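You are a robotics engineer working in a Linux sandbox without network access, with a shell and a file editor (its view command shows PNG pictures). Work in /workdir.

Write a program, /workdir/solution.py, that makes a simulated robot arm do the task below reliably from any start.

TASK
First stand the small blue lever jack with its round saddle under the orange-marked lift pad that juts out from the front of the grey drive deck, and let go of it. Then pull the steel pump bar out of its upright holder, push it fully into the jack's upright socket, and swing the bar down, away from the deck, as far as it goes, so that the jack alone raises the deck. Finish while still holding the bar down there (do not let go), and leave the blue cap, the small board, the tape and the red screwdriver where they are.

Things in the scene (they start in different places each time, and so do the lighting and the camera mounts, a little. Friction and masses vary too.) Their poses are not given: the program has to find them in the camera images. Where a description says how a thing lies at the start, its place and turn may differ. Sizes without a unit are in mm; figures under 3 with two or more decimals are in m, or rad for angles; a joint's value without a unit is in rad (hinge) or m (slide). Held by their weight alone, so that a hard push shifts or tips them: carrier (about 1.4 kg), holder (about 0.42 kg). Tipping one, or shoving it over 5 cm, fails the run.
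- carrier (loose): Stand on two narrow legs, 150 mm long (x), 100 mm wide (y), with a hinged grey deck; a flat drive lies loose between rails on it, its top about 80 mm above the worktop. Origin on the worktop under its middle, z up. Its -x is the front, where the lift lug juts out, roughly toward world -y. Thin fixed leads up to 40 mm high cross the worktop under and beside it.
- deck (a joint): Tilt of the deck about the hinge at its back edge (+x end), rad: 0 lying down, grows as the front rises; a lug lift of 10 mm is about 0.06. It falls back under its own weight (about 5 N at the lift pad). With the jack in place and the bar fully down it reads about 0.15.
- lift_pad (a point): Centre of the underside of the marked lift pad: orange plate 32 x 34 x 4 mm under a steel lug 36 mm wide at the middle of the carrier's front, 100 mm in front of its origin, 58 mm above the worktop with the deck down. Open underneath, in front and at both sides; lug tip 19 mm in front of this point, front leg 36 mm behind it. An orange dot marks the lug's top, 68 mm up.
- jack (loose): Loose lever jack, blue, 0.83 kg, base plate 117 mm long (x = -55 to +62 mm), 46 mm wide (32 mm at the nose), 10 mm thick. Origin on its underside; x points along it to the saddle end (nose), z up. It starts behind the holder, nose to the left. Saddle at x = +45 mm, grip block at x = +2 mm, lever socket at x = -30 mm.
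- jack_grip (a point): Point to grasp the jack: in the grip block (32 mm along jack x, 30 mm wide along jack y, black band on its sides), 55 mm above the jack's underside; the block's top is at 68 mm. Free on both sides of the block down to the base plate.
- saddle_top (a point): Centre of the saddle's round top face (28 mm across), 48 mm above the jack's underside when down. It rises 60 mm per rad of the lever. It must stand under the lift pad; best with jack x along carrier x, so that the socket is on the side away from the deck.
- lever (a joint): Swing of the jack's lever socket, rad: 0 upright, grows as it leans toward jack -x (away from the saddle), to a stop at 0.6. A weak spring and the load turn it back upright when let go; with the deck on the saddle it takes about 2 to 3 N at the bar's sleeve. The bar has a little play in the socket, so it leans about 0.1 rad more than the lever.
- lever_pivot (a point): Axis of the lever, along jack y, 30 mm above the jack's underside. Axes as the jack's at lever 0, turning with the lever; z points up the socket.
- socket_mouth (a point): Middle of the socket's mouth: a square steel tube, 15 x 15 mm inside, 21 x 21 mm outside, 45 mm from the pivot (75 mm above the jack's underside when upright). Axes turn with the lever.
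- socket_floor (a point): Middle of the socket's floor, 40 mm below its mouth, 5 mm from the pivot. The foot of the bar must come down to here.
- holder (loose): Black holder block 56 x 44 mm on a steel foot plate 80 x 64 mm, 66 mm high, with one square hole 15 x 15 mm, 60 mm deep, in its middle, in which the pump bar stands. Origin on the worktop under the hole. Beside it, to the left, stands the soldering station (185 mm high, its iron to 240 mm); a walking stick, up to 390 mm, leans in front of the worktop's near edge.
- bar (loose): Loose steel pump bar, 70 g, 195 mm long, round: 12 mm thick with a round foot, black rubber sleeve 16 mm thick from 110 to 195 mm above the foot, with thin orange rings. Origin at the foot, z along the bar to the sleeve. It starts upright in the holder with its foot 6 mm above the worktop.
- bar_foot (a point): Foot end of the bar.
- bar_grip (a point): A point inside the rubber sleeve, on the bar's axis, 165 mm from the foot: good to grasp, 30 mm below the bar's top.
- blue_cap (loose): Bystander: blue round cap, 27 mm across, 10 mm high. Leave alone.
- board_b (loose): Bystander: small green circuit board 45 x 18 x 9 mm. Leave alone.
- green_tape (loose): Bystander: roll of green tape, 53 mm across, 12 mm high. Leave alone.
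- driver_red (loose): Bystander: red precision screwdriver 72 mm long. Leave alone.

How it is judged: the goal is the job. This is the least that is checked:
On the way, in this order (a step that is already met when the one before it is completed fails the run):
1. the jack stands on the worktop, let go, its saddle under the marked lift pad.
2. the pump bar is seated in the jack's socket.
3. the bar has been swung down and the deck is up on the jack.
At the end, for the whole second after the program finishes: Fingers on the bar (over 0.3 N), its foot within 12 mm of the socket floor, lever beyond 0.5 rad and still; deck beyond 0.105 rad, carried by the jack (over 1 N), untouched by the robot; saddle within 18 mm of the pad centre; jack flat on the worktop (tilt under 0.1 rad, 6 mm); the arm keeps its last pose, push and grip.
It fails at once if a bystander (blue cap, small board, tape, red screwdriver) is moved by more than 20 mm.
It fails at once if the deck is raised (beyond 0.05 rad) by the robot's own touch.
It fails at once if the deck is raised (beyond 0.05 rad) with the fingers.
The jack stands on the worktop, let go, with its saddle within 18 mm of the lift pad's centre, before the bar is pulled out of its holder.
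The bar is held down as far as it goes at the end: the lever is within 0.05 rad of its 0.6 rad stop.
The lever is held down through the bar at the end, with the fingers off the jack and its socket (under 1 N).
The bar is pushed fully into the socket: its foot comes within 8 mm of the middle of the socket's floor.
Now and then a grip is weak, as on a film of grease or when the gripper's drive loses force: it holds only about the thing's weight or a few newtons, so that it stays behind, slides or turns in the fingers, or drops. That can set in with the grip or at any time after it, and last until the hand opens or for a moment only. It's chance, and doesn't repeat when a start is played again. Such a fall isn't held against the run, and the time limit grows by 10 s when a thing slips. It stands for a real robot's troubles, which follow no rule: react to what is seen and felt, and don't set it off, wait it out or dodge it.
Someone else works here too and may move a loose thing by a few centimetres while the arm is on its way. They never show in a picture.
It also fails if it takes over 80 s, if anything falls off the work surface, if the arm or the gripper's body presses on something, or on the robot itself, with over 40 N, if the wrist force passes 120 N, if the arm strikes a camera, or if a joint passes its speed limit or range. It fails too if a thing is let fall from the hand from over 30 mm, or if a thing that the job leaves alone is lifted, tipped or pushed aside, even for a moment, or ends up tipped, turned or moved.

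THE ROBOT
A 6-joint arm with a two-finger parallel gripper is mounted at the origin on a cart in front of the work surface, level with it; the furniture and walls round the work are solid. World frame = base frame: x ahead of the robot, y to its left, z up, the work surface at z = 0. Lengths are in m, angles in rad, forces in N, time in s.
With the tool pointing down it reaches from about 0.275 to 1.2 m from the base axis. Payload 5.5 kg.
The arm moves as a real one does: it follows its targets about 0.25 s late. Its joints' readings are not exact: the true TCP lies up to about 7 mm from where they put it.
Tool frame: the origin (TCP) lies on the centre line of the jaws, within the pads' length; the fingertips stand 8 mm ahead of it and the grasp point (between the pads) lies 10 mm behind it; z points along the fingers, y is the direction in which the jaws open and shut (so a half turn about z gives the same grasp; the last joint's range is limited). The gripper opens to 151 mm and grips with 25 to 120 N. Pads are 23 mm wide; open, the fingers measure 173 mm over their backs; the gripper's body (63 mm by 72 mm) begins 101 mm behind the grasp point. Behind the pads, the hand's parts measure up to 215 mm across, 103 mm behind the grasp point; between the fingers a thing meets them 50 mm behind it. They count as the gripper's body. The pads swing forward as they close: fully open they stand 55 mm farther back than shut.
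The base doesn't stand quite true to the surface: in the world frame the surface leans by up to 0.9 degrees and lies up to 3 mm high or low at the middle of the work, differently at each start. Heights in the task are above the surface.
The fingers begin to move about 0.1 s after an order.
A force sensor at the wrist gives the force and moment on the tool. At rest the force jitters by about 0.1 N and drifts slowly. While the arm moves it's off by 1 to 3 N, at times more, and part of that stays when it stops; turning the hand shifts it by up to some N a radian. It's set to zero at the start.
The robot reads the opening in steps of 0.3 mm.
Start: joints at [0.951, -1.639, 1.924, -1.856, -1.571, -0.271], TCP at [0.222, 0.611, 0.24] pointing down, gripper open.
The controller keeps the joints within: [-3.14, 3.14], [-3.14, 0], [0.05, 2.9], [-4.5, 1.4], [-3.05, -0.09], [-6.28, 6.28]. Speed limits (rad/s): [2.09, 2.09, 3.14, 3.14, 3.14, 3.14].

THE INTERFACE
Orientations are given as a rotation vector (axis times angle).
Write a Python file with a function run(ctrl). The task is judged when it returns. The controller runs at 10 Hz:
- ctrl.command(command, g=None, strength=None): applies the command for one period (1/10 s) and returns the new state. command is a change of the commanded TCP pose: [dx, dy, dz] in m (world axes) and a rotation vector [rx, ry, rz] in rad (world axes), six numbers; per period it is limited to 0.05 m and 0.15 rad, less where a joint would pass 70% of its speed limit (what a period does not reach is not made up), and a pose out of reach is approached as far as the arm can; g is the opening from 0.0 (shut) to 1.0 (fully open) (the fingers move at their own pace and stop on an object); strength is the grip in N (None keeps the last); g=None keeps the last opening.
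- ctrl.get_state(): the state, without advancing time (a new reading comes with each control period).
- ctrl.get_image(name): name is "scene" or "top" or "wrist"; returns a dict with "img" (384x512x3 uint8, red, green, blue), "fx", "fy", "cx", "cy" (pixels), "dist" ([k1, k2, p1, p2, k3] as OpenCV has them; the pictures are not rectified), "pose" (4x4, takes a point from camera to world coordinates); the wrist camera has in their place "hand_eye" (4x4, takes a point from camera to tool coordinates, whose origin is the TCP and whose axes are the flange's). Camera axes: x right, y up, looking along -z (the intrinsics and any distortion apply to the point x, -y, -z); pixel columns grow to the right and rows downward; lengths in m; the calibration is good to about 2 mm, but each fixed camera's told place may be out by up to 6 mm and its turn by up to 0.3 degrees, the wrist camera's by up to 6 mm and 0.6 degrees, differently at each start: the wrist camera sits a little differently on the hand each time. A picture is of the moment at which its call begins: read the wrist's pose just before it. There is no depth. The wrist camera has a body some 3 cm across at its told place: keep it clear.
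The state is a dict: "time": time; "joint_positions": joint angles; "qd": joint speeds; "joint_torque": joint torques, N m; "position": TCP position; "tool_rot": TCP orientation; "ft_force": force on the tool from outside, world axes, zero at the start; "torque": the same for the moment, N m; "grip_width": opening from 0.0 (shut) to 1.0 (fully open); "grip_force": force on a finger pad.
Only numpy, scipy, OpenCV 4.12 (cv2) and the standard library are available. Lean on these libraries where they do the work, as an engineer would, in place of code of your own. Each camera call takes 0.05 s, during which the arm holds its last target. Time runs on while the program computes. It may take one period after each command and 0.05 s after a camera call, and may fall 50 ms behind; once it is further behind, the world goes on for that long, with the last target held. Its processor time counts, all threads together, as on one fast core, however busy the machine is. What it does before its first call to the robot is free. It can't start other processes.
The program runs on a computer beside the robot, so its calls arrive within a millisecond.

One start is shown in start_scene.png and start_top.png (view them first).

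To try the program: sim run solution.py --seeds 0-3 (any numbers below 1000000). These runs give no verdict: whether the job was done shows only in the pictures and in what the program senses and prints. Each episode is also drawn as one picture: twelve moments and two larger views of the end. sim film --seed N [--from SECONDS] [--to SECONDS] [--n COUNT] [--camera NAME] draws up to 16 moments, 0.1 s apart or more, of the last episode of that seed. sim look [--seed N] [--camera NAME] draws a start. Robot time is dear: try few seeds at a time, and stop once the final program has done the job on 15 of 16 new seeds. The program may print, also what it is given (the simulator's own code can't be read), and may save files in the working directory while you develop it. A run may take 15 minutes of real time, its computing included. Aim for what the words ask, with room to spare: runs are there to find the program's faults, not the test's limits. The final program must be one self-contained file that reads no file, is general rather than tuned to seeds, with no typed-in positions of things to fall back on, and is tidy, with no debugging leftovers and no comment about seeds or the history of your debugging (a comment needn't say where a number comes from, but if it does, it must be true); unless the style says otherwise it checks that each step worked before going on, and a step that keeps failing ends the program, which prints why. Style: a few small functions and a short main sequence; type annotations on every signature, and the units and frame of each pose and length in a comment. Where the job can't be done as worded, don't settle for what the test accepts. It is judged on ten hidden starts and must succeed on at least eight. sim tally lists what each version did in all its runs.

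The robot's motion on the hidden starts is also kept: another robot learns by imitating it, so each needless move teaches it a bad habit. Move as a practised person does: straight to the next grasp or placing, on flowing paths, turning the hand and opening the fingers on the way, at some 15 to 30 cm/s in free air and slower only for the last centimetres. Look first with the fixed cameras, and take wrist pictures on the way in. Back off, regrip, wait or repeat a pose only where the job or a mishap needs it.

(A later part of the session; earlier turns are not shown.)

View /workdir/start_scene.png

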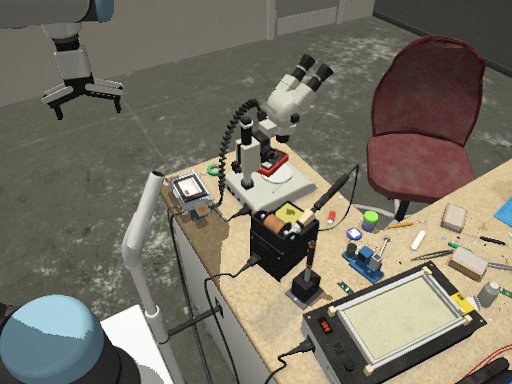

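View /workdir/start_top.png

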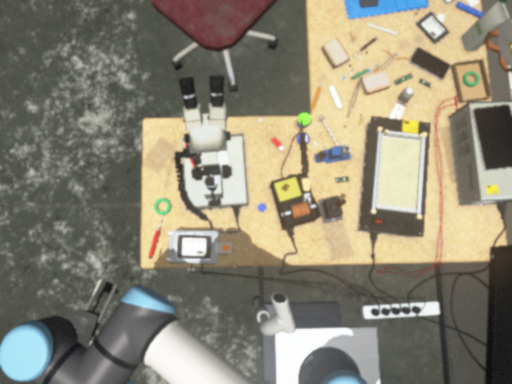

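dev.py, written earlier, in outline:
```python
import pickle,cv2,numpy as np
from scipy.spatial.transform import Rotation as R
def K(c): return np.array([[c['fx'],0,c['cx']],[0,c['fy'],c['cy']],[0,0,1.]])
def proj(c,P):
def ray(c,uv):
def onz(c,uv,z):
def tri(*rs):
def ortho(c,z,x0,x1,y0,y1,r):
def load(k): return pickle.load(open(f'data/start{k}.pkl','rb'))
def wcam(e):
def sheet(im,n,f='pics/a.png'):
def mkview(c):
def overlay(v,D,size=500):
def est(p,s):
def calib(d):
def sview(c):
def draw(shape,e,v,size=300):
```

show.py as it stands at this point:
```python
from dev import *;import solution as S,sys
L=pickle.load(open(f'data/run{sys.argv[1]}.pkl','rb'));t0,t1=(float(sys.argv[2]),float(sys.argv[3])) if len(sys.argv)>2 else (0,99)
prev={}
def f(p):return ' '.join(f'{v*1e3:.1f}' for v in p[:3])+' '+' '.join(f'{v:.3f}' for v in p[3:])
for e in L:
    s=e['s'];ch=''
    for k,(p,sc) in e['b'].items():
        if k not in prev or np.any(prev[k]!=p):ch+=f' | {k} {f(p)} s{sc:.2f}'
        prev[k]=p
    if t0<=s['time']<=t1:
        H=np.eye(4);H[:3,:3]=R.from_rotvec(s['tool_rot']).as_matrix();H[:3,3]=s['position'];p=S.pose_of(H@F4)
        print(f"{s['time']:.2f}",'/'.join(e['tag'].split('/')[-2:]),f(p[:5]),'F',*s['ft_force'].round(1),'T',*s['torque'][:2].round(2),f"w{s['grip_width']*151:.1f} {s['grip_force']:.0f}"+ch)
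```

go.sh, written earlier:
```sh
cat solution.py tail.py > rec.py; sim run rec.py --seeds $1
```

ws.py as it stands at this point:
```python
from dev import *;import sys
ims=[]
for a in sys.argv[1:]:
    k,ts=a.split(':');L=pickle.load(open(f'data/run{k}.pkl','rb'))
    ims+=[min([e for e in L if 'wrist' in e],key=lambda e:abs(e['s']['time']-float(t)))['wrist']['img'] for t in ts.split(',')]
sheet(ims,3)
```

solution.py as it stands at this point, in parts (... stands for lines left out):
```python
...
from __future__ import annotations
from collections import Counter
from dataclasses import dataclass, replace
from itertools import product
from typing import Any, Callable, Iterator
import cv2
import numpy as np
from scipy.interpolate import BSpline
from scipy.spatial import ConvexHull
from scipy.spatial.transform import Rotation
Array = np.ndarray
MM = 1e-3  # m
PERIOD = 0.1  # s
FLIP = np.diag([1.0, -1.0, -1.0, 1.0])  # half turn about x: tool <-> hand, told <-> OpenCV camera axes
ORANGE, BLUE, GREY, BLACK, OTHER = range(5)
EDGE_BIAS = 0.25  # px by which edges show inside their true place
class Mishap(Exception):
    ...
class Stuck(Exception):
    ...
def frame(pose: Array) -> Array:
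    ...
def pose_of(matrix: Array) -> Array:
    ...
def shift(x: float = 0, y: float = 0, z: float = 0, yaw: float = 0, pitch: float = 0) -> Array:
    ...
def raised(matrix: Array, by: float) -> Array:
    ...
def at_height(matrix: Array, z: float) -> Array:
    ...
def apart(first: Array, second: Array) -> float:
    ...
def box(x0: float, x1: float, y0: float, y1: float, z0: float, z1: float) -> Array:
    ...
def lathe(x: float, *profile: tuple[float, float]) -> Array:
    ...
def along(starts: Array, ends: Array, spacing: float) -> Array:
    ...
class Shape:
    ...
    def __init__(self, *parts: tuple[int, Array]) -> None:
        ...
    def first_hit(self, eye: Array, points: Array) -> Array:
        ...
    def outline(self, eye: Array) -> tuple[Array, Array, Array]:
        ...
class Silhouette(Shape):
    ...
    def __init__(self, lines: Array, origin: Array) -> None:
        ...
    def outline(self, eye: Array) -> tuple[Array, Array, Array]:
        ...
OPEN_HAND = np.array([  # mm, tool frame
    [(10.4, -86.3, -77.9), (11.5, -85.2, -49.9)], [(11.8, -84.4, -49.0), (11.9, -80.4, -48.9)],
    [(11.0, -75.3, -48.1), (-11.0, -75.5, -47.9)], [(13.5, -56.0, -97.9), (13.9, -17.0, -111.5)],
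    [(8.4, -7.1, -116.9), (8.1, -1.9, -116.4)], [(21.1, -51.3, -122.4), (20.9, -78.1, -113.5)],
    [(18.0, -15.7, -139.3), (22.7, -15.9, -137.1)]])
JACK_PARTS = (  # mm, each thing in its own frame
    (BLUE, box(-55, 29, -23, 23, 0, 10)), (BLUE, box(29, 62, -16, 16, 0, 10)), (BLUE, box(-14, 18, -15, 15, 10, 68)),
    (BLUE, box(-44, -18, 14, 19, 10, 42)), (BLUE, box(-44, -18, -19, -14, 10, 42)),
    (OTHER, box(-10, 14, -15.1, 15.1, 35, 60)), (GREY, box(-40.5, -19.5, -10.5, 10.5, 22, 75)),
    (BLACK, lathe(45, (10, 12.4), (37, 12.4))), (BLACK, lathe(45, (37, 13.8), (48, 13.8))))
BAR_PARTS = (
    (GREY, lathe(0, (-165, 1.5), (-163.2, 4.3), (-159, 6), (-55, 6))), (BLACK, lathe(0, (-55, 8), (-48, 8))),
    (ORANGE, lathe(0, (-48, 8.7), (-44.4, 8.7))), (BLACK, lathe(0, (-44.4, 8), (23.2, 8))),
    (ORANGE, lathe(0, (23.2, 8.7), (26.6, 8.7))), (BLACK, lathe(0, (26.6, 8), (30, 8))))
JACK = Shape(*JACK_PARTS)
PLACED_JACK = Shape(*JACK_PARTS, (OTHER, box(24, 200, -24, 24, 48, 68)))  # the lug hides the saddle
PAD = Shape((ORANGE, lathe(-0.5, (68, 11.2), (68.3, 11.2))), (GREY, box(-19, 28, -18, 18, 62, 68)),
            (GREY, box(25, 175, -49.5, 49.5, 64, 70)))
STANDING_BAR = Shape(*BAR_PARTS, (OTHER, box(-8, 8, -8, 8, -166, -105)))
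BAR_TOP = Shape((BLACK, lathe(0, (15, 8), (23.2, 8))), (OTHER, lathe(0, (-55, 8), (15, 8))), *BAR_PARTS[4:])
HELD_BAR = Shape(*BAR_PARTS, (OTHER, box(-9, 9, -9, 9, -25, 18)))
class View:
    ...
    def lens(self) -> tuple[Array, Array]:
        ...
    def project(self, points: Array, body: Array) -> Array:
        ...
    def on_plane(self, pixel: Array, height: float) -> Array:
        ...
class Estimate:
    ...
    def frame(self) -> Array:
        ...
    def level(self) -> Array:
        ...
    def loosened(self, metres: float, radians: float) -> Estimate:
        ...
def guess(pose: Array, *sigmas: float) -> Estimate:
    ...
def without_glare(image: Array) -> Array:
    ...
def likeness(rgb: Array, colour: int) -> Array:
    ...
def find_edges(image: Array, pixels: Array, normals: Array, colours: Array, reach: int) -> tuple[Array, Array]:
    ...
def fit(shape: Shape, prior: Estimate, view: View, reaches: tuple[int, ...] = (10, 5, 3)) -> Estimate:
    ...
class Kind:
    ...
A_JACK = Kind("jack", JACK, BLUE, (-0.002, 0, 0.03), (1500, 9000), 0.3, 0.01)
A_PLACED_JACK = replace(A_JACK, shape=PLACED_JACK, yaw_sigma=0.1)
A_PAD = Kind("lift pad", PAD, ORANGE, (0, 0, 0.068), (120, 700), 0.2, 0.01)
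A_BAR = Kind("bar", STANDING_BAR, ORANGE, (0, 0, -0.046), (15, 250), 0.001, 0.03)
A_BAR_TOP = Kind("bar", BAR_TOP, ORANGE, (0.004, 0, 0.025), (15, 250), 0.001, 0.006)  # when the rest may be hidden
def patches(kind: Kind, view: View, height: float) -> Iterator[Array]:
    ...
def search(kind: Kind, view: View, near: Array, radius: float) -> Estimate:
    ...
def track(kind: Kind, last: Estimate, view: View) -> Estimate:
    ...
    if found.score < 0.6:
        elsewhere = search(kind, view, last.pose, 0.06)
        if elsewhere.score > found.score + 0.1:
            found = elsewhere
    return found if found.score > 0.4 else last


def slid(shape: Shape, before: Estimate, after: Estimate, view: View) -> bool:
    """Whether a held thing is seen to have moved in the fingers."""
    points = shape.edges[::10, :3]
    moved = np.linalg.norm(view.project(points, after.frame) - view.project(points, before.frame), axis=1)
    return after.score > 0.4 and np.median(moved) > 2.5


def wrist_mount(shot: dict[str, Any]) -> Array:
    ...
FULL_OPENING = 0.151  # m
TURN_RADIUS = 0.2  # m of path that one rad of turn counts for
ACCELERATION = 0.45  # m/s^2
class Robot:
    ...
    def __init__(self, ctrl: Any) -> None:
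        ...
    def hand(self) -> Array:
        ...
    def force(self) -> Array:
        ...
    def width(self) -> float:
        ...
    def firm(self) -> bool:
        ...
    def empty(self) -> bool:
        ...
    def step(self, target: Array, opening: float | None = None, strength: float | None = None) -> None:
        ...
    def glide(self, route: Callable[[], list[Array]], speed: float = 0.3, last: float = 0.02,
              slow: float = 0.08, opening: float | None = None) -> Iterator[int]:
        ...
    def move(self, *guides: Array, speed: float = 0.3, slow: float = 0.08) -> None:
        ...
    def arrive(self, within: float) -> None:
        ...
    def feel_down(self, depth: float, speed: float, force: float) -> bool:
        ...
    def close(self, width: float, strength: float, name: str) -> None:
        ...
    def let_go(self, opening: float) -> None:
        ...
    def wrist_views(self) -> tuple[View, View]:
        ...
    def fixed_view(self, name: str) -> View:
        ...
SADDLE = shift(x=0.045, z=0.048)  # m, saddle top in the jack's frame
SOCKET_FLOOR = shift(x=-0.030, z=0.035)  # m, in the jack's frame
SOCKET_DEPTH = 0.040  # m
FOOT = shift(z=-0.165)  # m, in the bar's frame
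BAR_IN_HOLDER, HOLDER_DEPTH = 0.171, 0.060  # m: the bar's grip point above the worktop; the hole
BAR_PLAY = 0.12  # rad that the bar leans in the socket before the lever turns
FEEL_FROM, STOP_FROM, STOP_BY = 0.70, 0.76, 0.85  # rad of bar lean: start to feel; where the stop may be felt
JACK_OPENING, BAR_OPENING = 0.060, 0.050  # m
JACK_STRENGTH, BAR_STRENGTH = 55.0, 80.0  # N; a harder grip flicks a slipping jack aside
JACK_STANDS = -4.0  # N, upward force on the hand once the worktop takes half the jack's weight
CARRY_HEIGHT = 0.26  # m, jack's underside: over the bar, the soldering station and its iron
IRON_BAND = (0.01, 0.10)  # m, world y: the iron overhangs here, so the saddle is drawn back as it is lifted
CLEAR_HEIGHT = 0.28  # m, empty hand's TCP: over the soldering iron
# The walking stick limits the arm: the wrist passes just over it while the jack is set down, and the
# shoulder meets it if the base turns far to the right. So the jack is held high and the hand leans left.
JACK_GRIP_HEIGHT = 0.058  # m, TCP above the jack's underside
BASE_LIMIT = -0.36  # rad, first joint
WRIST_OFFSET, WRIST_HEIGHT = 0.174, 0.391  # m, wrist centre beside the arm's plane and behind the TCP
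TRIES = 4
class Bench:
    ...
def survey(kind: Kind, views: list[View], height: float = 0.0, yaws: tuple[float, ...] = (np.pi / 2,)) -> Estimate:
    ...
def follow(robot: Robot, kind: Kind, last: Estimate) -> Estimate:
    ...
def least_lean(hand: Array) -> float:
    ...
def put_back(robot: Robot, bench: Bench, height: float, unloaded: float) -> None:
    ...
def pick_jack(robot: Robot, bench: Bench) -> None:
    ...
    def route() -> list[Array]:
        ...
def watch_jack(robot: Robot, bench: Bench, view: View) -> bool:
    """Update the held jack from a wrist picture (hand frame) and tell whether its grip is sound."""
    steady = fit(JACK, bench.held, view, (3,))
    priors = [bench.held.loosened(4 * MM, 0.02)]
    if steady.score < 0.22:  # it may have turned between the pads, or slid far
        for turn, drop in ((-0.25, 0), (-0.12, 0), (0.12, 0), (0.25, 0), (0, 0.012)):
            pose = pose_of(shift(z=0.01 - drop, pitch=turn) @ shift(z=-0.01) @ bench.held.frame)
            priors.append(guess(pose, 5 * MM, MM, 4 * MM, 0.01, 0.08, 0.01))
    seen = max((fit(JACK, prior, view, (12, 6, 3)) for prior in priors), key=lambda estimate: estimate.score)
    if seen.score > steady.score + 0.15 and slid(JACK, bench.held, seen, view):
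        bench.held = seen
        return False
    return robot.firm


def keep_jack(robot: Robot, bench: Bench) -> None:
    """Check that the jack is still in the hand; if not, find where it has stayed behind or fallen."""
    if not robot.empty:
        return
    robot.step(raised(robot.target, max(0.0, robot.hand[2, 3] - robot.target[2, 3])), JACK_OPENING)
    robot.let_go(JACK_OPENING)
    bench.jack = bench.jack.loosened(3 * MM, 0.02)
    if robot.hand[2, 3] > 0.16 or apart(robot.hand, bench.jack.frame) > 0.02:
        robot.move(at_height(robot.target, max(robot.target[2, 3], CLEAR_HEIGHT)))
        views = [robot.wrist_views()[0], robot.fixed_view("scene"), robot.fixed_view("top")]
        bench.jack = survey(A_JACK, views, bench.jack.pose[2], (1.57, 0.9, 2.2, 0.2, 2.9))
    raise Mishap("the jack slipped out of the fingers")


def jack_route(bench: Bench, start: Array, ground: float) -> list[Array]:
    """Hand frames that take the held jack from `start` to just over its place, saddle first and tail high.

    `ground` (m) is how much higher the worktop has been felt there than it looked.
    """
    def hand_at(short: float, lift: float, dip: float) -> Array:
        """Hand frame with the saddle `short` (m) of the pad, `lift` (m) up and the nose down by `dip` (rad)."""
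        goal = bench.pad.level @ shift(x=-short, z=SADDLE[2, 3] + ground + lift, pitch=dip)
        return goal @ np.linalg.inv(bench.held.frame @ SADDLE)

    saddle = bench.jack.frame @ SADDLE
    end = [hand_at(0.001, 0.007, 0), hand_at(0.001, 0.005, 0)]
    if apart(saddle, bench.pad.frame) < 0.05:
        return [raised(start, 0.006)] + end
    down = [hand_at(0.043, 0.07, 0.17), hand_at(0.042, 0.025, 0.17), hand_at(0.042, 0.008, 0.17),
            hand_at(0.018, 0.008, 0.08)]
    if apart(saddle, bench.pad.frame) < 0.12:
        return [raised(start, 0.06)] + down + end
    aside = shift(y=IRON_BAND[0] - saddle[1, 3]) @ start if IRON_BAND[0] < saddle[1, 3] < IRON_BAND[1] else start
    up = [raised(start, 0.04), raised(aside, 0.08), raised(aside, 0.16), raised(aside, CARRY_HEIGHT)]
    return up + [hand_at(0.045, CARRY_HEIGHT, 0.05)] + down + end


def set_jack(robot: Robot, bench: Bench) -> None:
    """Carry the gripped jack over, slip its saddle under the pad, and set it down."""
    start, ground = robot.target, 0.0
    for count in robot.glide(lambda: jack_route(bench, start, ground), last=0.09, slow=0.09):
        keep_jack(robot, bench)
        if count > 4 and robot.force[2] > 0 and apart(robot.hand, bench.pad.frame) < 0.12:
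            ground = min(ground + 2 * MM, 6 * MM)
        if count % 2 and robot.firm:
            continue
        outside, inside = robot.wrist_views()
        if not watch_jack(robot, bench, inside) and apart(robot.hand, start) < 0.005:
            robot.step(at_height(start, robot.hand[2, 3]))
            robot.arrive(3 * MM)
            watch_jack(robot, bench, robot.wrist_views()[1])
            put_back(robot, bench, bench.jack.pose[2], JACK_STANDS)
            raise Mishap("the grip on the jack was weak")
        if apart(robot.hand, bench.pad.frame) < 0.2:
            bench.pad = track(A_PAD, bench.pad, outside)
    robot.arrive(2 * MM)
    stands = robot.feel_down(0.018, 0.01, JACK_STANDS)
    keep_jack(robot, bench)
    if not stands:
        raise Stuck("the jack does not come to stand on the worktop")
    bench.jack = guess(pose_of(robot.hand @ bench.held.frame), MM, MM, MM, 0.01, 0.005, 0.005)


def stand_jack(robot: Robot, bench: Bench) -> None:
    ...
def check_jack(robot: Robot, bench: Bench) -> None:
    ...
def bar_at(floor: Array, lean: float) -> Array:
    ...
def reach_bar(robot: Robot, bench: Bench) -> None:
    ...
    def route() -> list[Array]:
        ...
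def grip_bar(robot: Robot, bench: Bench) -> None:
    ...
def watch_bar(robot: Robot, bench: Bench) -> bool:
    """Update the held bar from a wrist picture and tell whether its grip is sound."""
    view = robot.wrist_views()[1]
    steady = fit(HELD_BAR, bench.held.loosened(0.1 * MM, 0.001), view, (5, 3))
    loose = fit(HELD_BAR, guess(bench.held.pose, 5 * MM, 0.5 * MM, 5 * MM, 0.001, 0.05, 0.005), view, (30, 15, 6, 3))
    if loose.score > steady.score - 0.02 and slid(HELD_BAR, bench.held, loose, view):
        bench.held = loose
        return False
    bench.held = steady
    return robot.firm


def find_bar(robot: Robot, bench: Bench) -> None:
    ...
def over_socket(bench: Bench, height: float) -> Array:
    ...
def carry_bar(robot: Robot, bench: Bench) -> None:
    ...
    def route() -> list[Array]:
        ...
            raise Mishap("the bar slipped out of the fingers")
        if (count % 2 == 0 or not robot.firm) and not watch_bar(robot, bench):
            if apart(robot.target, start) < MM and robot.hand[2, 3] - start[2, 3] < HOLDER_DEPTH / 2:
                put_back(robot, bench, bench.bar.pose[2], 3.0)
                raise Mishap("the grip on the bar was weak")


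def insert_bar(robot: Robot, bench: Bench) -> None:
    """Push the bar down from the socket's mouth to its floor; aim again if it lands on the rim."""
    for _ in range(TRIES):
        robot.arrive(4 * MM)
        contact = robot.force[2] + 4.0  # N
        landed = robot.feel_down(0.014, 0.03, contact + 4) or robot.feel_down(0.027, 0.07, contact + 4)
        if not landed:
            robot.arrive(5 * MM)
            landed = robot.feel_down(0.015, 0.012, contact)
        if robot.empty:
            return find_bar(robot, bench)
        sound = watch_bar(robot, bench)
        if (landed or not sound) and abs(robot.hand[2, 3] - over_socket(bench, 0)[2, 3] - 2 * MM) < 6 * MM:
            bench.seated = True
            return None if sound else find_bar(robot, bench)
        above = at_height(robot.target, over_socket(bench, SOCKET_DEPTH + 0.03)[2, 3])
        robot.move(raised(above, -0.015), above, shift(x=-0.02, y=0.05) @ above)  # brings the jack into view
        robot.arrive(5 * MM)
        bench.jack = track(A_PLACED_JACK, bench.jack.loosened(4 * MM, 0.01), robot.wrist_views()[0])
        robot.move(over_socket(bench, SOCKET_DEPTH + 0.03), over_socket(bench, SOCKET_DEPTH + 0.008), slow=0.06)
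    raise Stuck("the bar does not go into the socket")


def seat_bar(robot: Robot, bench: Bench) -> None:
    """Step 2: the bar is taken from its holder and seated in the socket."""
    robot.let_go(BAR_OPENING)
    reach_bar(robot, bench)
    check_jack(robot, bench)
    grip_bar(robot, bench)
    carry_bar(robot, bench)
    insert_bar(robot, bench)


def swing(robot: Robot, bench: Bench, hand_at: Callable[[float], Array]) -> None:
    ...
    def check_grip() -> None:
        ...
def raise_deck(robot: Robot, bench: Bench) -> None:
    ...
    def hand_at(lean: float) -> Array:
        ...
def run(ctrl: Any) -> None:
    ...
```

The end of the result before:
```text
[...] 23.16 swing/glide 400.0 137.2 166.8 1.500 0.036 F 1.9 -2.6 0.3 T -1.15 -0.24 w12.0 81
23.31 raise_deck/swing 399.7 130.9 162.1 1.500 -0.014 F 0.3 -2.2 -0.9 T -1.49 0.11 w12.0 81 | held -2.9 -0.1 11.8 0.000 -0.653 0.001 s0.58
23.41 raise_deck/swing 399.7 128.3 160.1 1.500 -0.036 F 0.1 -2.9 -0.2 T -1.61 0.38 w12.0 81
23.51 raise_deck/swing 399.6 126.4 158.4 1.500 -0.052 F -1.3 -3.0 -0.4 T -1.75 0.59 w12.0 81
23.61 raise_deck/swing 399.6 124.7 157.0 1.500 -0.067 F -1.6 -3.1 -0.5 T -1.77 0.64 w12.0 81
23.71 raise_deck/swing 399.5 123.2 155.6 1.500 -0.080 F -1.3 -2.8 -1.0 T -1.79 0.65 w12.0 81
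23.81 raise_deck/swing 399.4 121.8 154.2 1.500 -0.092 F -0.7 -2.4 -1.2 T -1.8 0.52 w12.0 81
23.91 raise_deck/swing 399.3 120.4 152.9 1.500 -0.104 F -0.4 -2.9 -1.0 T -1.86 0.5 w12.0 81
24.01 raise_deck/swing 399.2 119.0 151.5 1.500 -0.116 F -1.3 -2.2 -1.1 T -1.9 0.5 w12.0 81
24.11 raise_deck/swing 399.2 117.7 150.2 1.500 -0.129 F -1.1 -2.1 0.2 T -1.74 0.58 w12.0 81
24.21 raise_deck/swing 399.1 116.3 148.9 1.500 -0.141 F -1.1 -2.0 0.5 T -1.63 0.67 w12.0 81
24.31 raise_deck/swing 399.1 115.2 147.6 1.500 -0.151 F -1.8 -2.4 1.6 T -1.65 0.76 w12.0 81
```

```bash
cd /workdir && cat > t7.py <<'E'
from dev import *;import solution as S,kin
L=pickle.load(open('data/run50064.pkl','rb'))
for e in L:
    s=e['s']
    if 5.6<s['time']<6.5:print(round(s['time'],2),s['qd'],s['joint_torque'].round(1),s['ft_force'],s['torque'],kin.stickclear(s['joint_positions'])['upper'])
for k in '50064 83401 08314 01088 65520 74989 88221 72318 64267 49581 88652 40643 39291 07289 73871 95232'.split():
    L=pickle.load(open(f'data/run{k}.pkl','rb'));m=S.wrist_mount(L[0]['wrist']);o=k
    for e in L:
        if 'wrist' in e and any(t in e['tag'] for t in('carry_bar','swing','insert_bar')) and 'held' in e['b'] and 'find' not in e['tag']:
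            v=S.View(e['wrist'],m);h=S.guess(e['b']['held'][0],*[2e-4]*3,.001,.002,.002)
            a=S.fit(S.HELD_BAR,h,v,(5,3));b=S.fit(S.HELD_BAR,S.guess(h.pose,.005,.0005,.005,.001,.05,.005),v,(30,15,6,3));d=b.pose-h.pose
            if S.slid(S.HELD_BAR,h,S.replace(b,score=1),v) or k=='50064':o+=f" [t{e['s']['time']:.1f} {a.score:.2f}/{b.score:.2f} x{d[0]*1e3:.0f} z{d[2]*1e3:.0f} p{d[4]:.2f}{'*'*bool(S.slid(S.HELD_BAR,h,b,v))} g{e['s']['grip_force']:.0f}]"
    print(o)
E
python3 t7.py; python3 ws.py 50064:5.5,5.75,6.0,6.25,14.96,15.2; sim film --seed 108 --from 5.6 --to 6.3 --n 8 --camera scene
```

View /workdir/pics/a.png

```text
5.66 [ 0.0001 -0.1068 -0.0931  0.2059  0.0008  0.001 ] [  0.2 -50.8 -47.4  -5.   -0.6  -0. ] [ 1.3971 -0.5016 -9.9683] [ 0.5    -0.0982  0.0092] 0.038
5.76 [ 0.0002 -0.1641 -0.1623  0.3325  0.0011  0.001 ] [  0.3 -52.3 -50.3  -5.1  -0.6   0. ] [ 0.4238 -0.2617 -9.4067] [ 0.53   -0.0604  0.0087] 0.038
5.91 [ 0.0003 -0.1803 -0.2032  0.389  -0.0013  0.    ] [ -0.  -45.6 -48.7  -5.1  -0.6  -0. ] [ 1.565  -0.6481 -8.0628] [ 0.4894 -0.1304  0.0102] 0.038
6.01 [-0.0044 -0.1913 -0.2594  0.4856  0.1086  0.0019] [  4.  -48.  -54.4  -5.2   1.3   0. ] [  1.6171  -6.4555 -11.5256] [ 0.9913 -1.2597  0.1078] 0.038
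6.16 [-0.0007 -0.1666 -0.2691  0.4401  0.0012  0.0007] [ -0.2 -40.2 -49.8  -5.3  -0.6  -0. ] [-0.34   -0.3402 -9.203 ] [ 0.5128 -0.1437  0.0116] 0.038
6.26 [-0.0005 -0.1619 -0.319   0.4853  0.0004 -0.0007] [ -0.2 -41.6 -53.4  -5.5  -0.5  -0. ] [  0.4868   0.6052 -10.9638] [ 0.5288 -0.0459  0.0042] 0.038
6.41 [ 0.0041 -0.1286 -0.2968  0.4346 -0.0013  0.0077] [  1.1 -39.3 -51.1  -5.2  -0.5   0.1] [ 2.3812 -0.8147 -8.3109] [ 0.4147 -0.1865  0.0064] 0.038
50064 [t15.2 0.54/0.59 x-1 z-3 p-0.02 g80] [t15.5 0.64/0.69 x-1 z-3 p-0.02 g80] [t15.7 0.63/0.72 x-2 z-5 p-0.04 g80] [t16.0 0.68/0.74 x-2 z-4 p-0.03 g80] [t16.2 0.82/0.88 x-2 z-4 p-0.03 g80] [t16.5 0.82/0.87 x-2 z-4 p-0.03 g80] [t16.7 0.84/0.90 x-2 z-3 p-0.03 g80] [t17.0 0.81/0.88 x-1 z-3 p-0.03 g80] [t17.2 0.82/0.88 x-1 z-3 p-0.03 g80] [t17.5 0.78/0.84 x-1 z-3 p-0.03 g80] [t17.7 0.75/0.76 x-1 z-2 p-0.02 g80] [t20.2 0.03/0.63 x-6 z-1 p-0.02* g84] [t22.1 0.75/0.73 x-1 z-2 p-0.01 g80] [t22.5 0.73/0.75 x-1 z-3 p-0.01 g80] [t22.8 0.73/0.72 x-1 z-2 p-0.01 g81] [t23.2 0.59/0.55 x-1 z-1 p-0.00 g81] [t24.3 0.49/0.57 x-1 z-1 p0.00 g81]
83401
08314
01088
65520
74989
88221
72318
64267
49581
88652 [t14.7 0.31/0.26 x5 z7 p-0.06 g80]
40643 [t23.0 0.18/0.74 x-3 z5 p0.00* g2]
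39291 [t15.9 0.10/0.18 x3 z9 p-0.05 g0]
07289
73871
95232
picture: /workdir/pics/part_2_108.png
```

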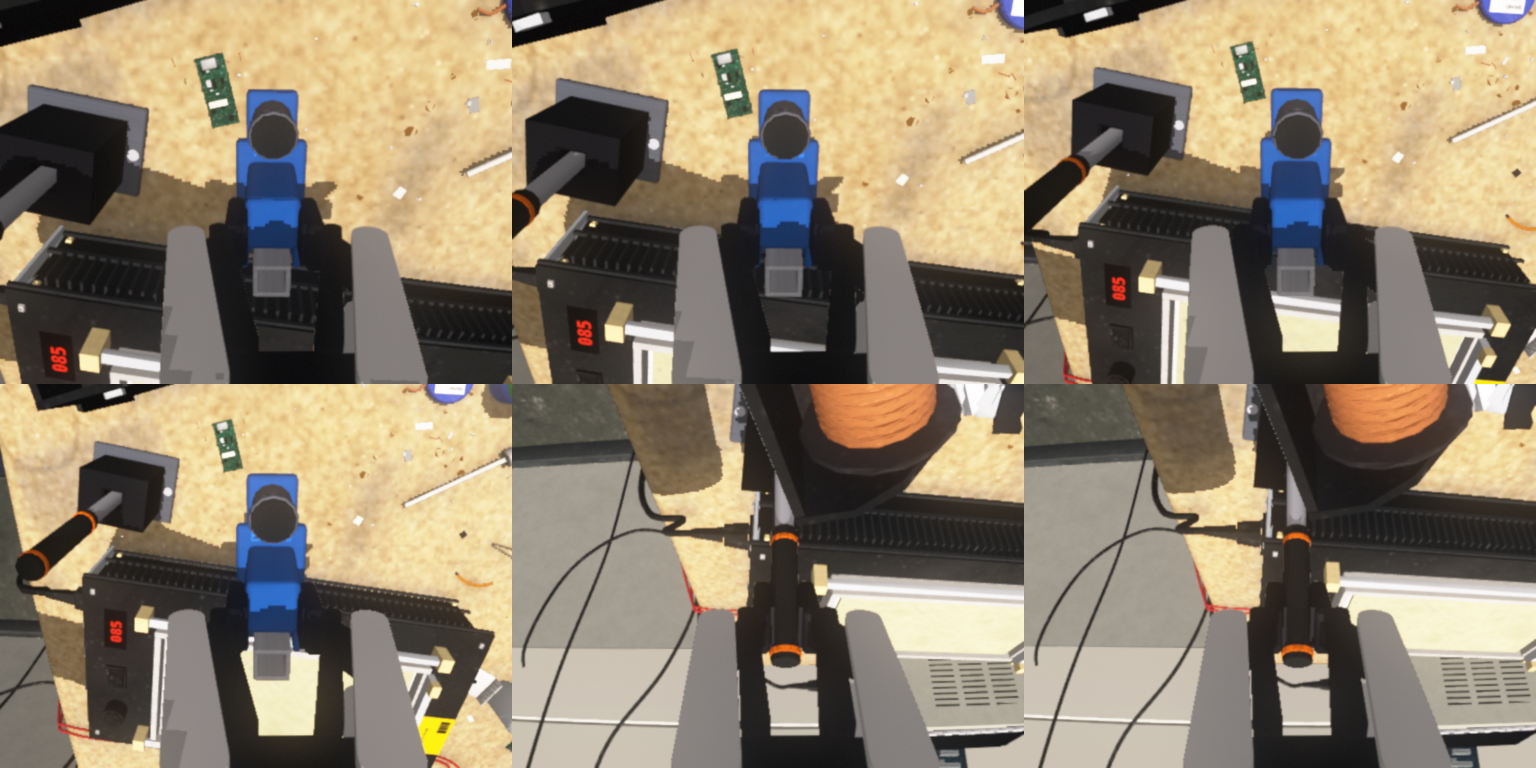

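```bash
cd /workdir && python3 - <<'E'
s=open('solution.py').read()
def rep(a,b,n=1):
    global s
    assert s.count(a)==n,(a,s.count(a))
    s=s.replace(a,b)
rep('''IRON_BAND = (0.01, 0.10)  # m, world y: the iron overhangs here, so the saddle is drawn back as it is lifted
''','''LIFT_LANE = (-0.01, 0.01)  # m, world y of the saddle while it rises between the hot plate and the overhanging iron
PAST_IRON = 0.10  # m, world y beyond which there is no such lane
''')
rep('''    aside = shift(y=IRON_BAND[0] - saddle[1, 3]) @ start if IRON_BAND[0] < saddle[1, 3] < IRON_BAND[1] else start
    up = [raised(start, 0.04), raised(aside, 0.08), raised(aside, 0.16), raised(aside, CARRY_HEIGHT)]
''','''    lane = shift(y=np.clip(saddle[1, 3], *LIFT_LANE) - saddle[1, 3]) @ start if saddle[1, 3] < PAST_IRON else start
    up = [raised(start, 0.025), raised(lane, 0.05), raised(lane, 0.16), raised(lane, CARRY_HEIGHT)]
''')
rep('''def slid(shape: Shape, before: Estimate, after: Estimate, view: View) -> bool:
    """Whether a held thing is seen to have moved in the fingers."""
''','''def slid(shape: Shape, before: Estimate, after: Estimate, view: View) -> bool:
    """Whether a held thing has moved in the fingers: the picture fits clearly better with it elsewhere."""
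''')
rep("return after.score > 0.4 and np.median(moved) > 2.5","return after.score > max(0.4, before.score + 0.15) and np.median(moved) > 2.5")
rep("if seen.score > steady.score + 0.15 and slid(JACK, bench.held, seen, view):","if slid(JACK, steady, seen, view):")
rep("if loose.score > steady.score - 0.02 and slid(HELD_BAR, bench.held, loose, view):","if slid(HELD_BAR, steady, loose, view):")
rep('''        if not watch_jack(robot, bench, inside) and apart(robot.hand, start) < 0.005:
            robot.step(at_height(start, robot.hand[2, 3]))
''','''        if not watch_jack(robot, bench, inside) and apart(robot.hand, lifting_at(robot, start)) < 0.005:
            robot.step(at_height(start, robot.hand[2, 3]))
'''.replace("apart(robot.hand, lifting_at(robot, start)) < 0.005","apart(robot.hand, start) < 0.025"))
open('solution.py','w').write(s)
E
sh go.sh 108 | tee out.txt; python3 summ.py;  python3 show.py 50064 5.2 7 | cut -c1-120
```

```text
seed 108: ran (23.84 s, 0.24 s of it while the program computed)
  peaks (forces smoothed over 0.04 s; joint_speed as a share of its limit): {'wrist_N': 20.83, 'joint_speed': 0.31}; upsets: ['jack was moved 27 mm at 3.3 s']
  printed:
    Done: the bar is held down at the lever's stop.
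    log 50064
seed 108 drawn, picture: /workdir/pics/film_72_108.png
1 run
50064 q1min -0.360 jack mv24 z4.5 s0.48 pad mv7 z2.0 s0.70 | setF 15 z3.9 | miss 0.7 floor 2.7 F22 lat1.7 held -0.659 s0.71 | lean 0.801 F[-0.8 -2.1  2. ]
5.29 pick_jack/close 606.7 -76.2 62.8 1.573 0.086 F -7.3 -1.6 7.0 T -0.27 1.48 w29.9 6
5.39 pick_jack/close 607.4 -76.4 63.3 1.573 0.087 F -2.6 1.2 11.4 T 0.46 0.98 w27.1 57
5.54 set_jack/glide 607.3 -76.3 63.4 1.573 0.087 F 2.4 -1.4 -2.1 T 0.07 -0.97 w27.1 56 | held 5.0 -0.9 -58.6 0.001 -0.06
5.64 set_jack/glide 606.1 -75.6 65.1 1.573 0.086 F 1.0 -0.4 -10.1 T 0.48 0.04 w27.1 56
5.79 set_jack/glide 606.2 -74.0 76.1 1.573 0.086 F -0.4 -0.5 -8.2 T 0.29 -0.1 w27.1 56
5.89 set_jack/glide 606.2 -70.1 87.3 1.573 0.085 F 1.8 -1.4 -9.4 T 0.45 -0.06 w27.1 56
6.04 set_jack/glide 606.8 -62.8 112.7 1.573 0.086 F 0.2 0.4 -7.8 T 0.6 -0.13 w27.1 56
6.14 set_jack/glide 606.8 -59.5 132.5 1.574 0.085 F -0.6 -0.1 -10.5 T 0.62 -0.05 w27.1 56
6.29 set_jack/glide 607.5 -57.3 167.1 1.573 0.086 F 1.5 0.6 -8.4 T 0.52 -0.12 w27.1 56
6.39 set_jack/glide 607.4 -56.5 189.8 1.573 0.086 F 2.4 -1.0 -9.3 T 0.55 -0.05 w27.1 56
6.54 set_jack/glide 607.7 -56.1 226.2 1.573 0.086 F 2.0 -0.2 -8.1 T 0.44 -0.16 w27.1 56
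6.64 set_jack/glide 606.6 -54.8 249.0 1.573 0.086 F 1.7 -0.1 -7.3 T 0.09 -0.35 w27.1 56
6.79 set_jack/glide 599.6 -44.9 280.1 1.571 0.087 F 2.0 -1.9 -6.6 T 0.08 -0.38 w27.1 56
6.89 set_jack/glide 590.5 -32.6 294.1 1.568 0.089 F 4.2 -0.9 -7.2 T 0.13 -0.33 w27.1 56
```

```bash
cd /workdir && sed -i 's/apart(robot.hand, bench.jack.frame) > 0.02:/apart(robot.hand, bench.jack.frame) > 0.05:/' solution.py && awk 'length>120{print FNR}' solution.py; md5sum solution.py; sim run solution.py --seeds 110-115 | tee fin3.txt
```

```text
b5d75edb6744f2035d60ade8a81e8f06  solution.py
seed 110: ran (23.02 s, 0.22 s of it while the program computed)
  peaks (forces smoothed over 0.04 s; joint_speed as a share of its limit): {'wrist_N': 15.98, 'joint_speed': 0.31}
  printed:
    Done: the bar is held down at the lever's stop.
seed 111: ran (23.96 s, 0.51 s of it while the program computed)
  peaks (forces smoothed over 0.04 s; joint_speed as a share of its limit): {'wrist_N': 22.96, 'joint_speed': 0.31}
  printed:
    Done: the bar is held down at the lever's stop.
seed 112: ran (29.43 s, 0.23 s of it while the program computed)
  peaks (forces smoothed over 0.04 s; joint_speed as a share of its limit): {'wrist_N': 17.01, 'joint_speed': 0.3}
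  printed:
    Trying again: the grip on the bar was weak.
    Trying again: the grip on the bar was weak.
    Done: the bar is held down at the lever's stop.
seed 113: ran (23.67 s, 0.17 s of it while the program computed)
  peaks (forces smoothed over 0.04 s; joint_speed as a share of its limit): {'wrist_N': 16.35, 'joint_speed': 0.31}
  printed:
    Done: the bar is held down at the lever's stop.
seed 114: ran (24.1 s, 0.35 s of it while the program computed)
  peaks (forces smoothed over 0.04 s; joint_speed as a share of its limit): {'wrist_N': 15.83, 'joint_speed': 0.32}
  printed:
    Done: the bar is held down at the lever's stop.
seed 115: ran (23.44 s, 0.19 s of it while the program computed)
  peaks (forces smoothed over 0.04 s; joint_speed as a share of its limit): {'wrist_N': 18.43, 'joint_speed': 0.32}
  printed:
    Done: the bar is held down at the lever's stop.
seed 110 drawn, picture: /workdir/pics/film_78_110.png
seed 111 drawn, picture: /workdir/pics/film_78_111.png
seed 112 drawn, picture: /workdir/pics/film_78_112.png
seed 113 drawn, picture: /workdir/pics/film_78_113.png
seed 114 drawn, picture: /workdir/pics/film_78_114.png
seed 115 drawn, picture: /workdir/pics/film_78_115.png
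6 run
```

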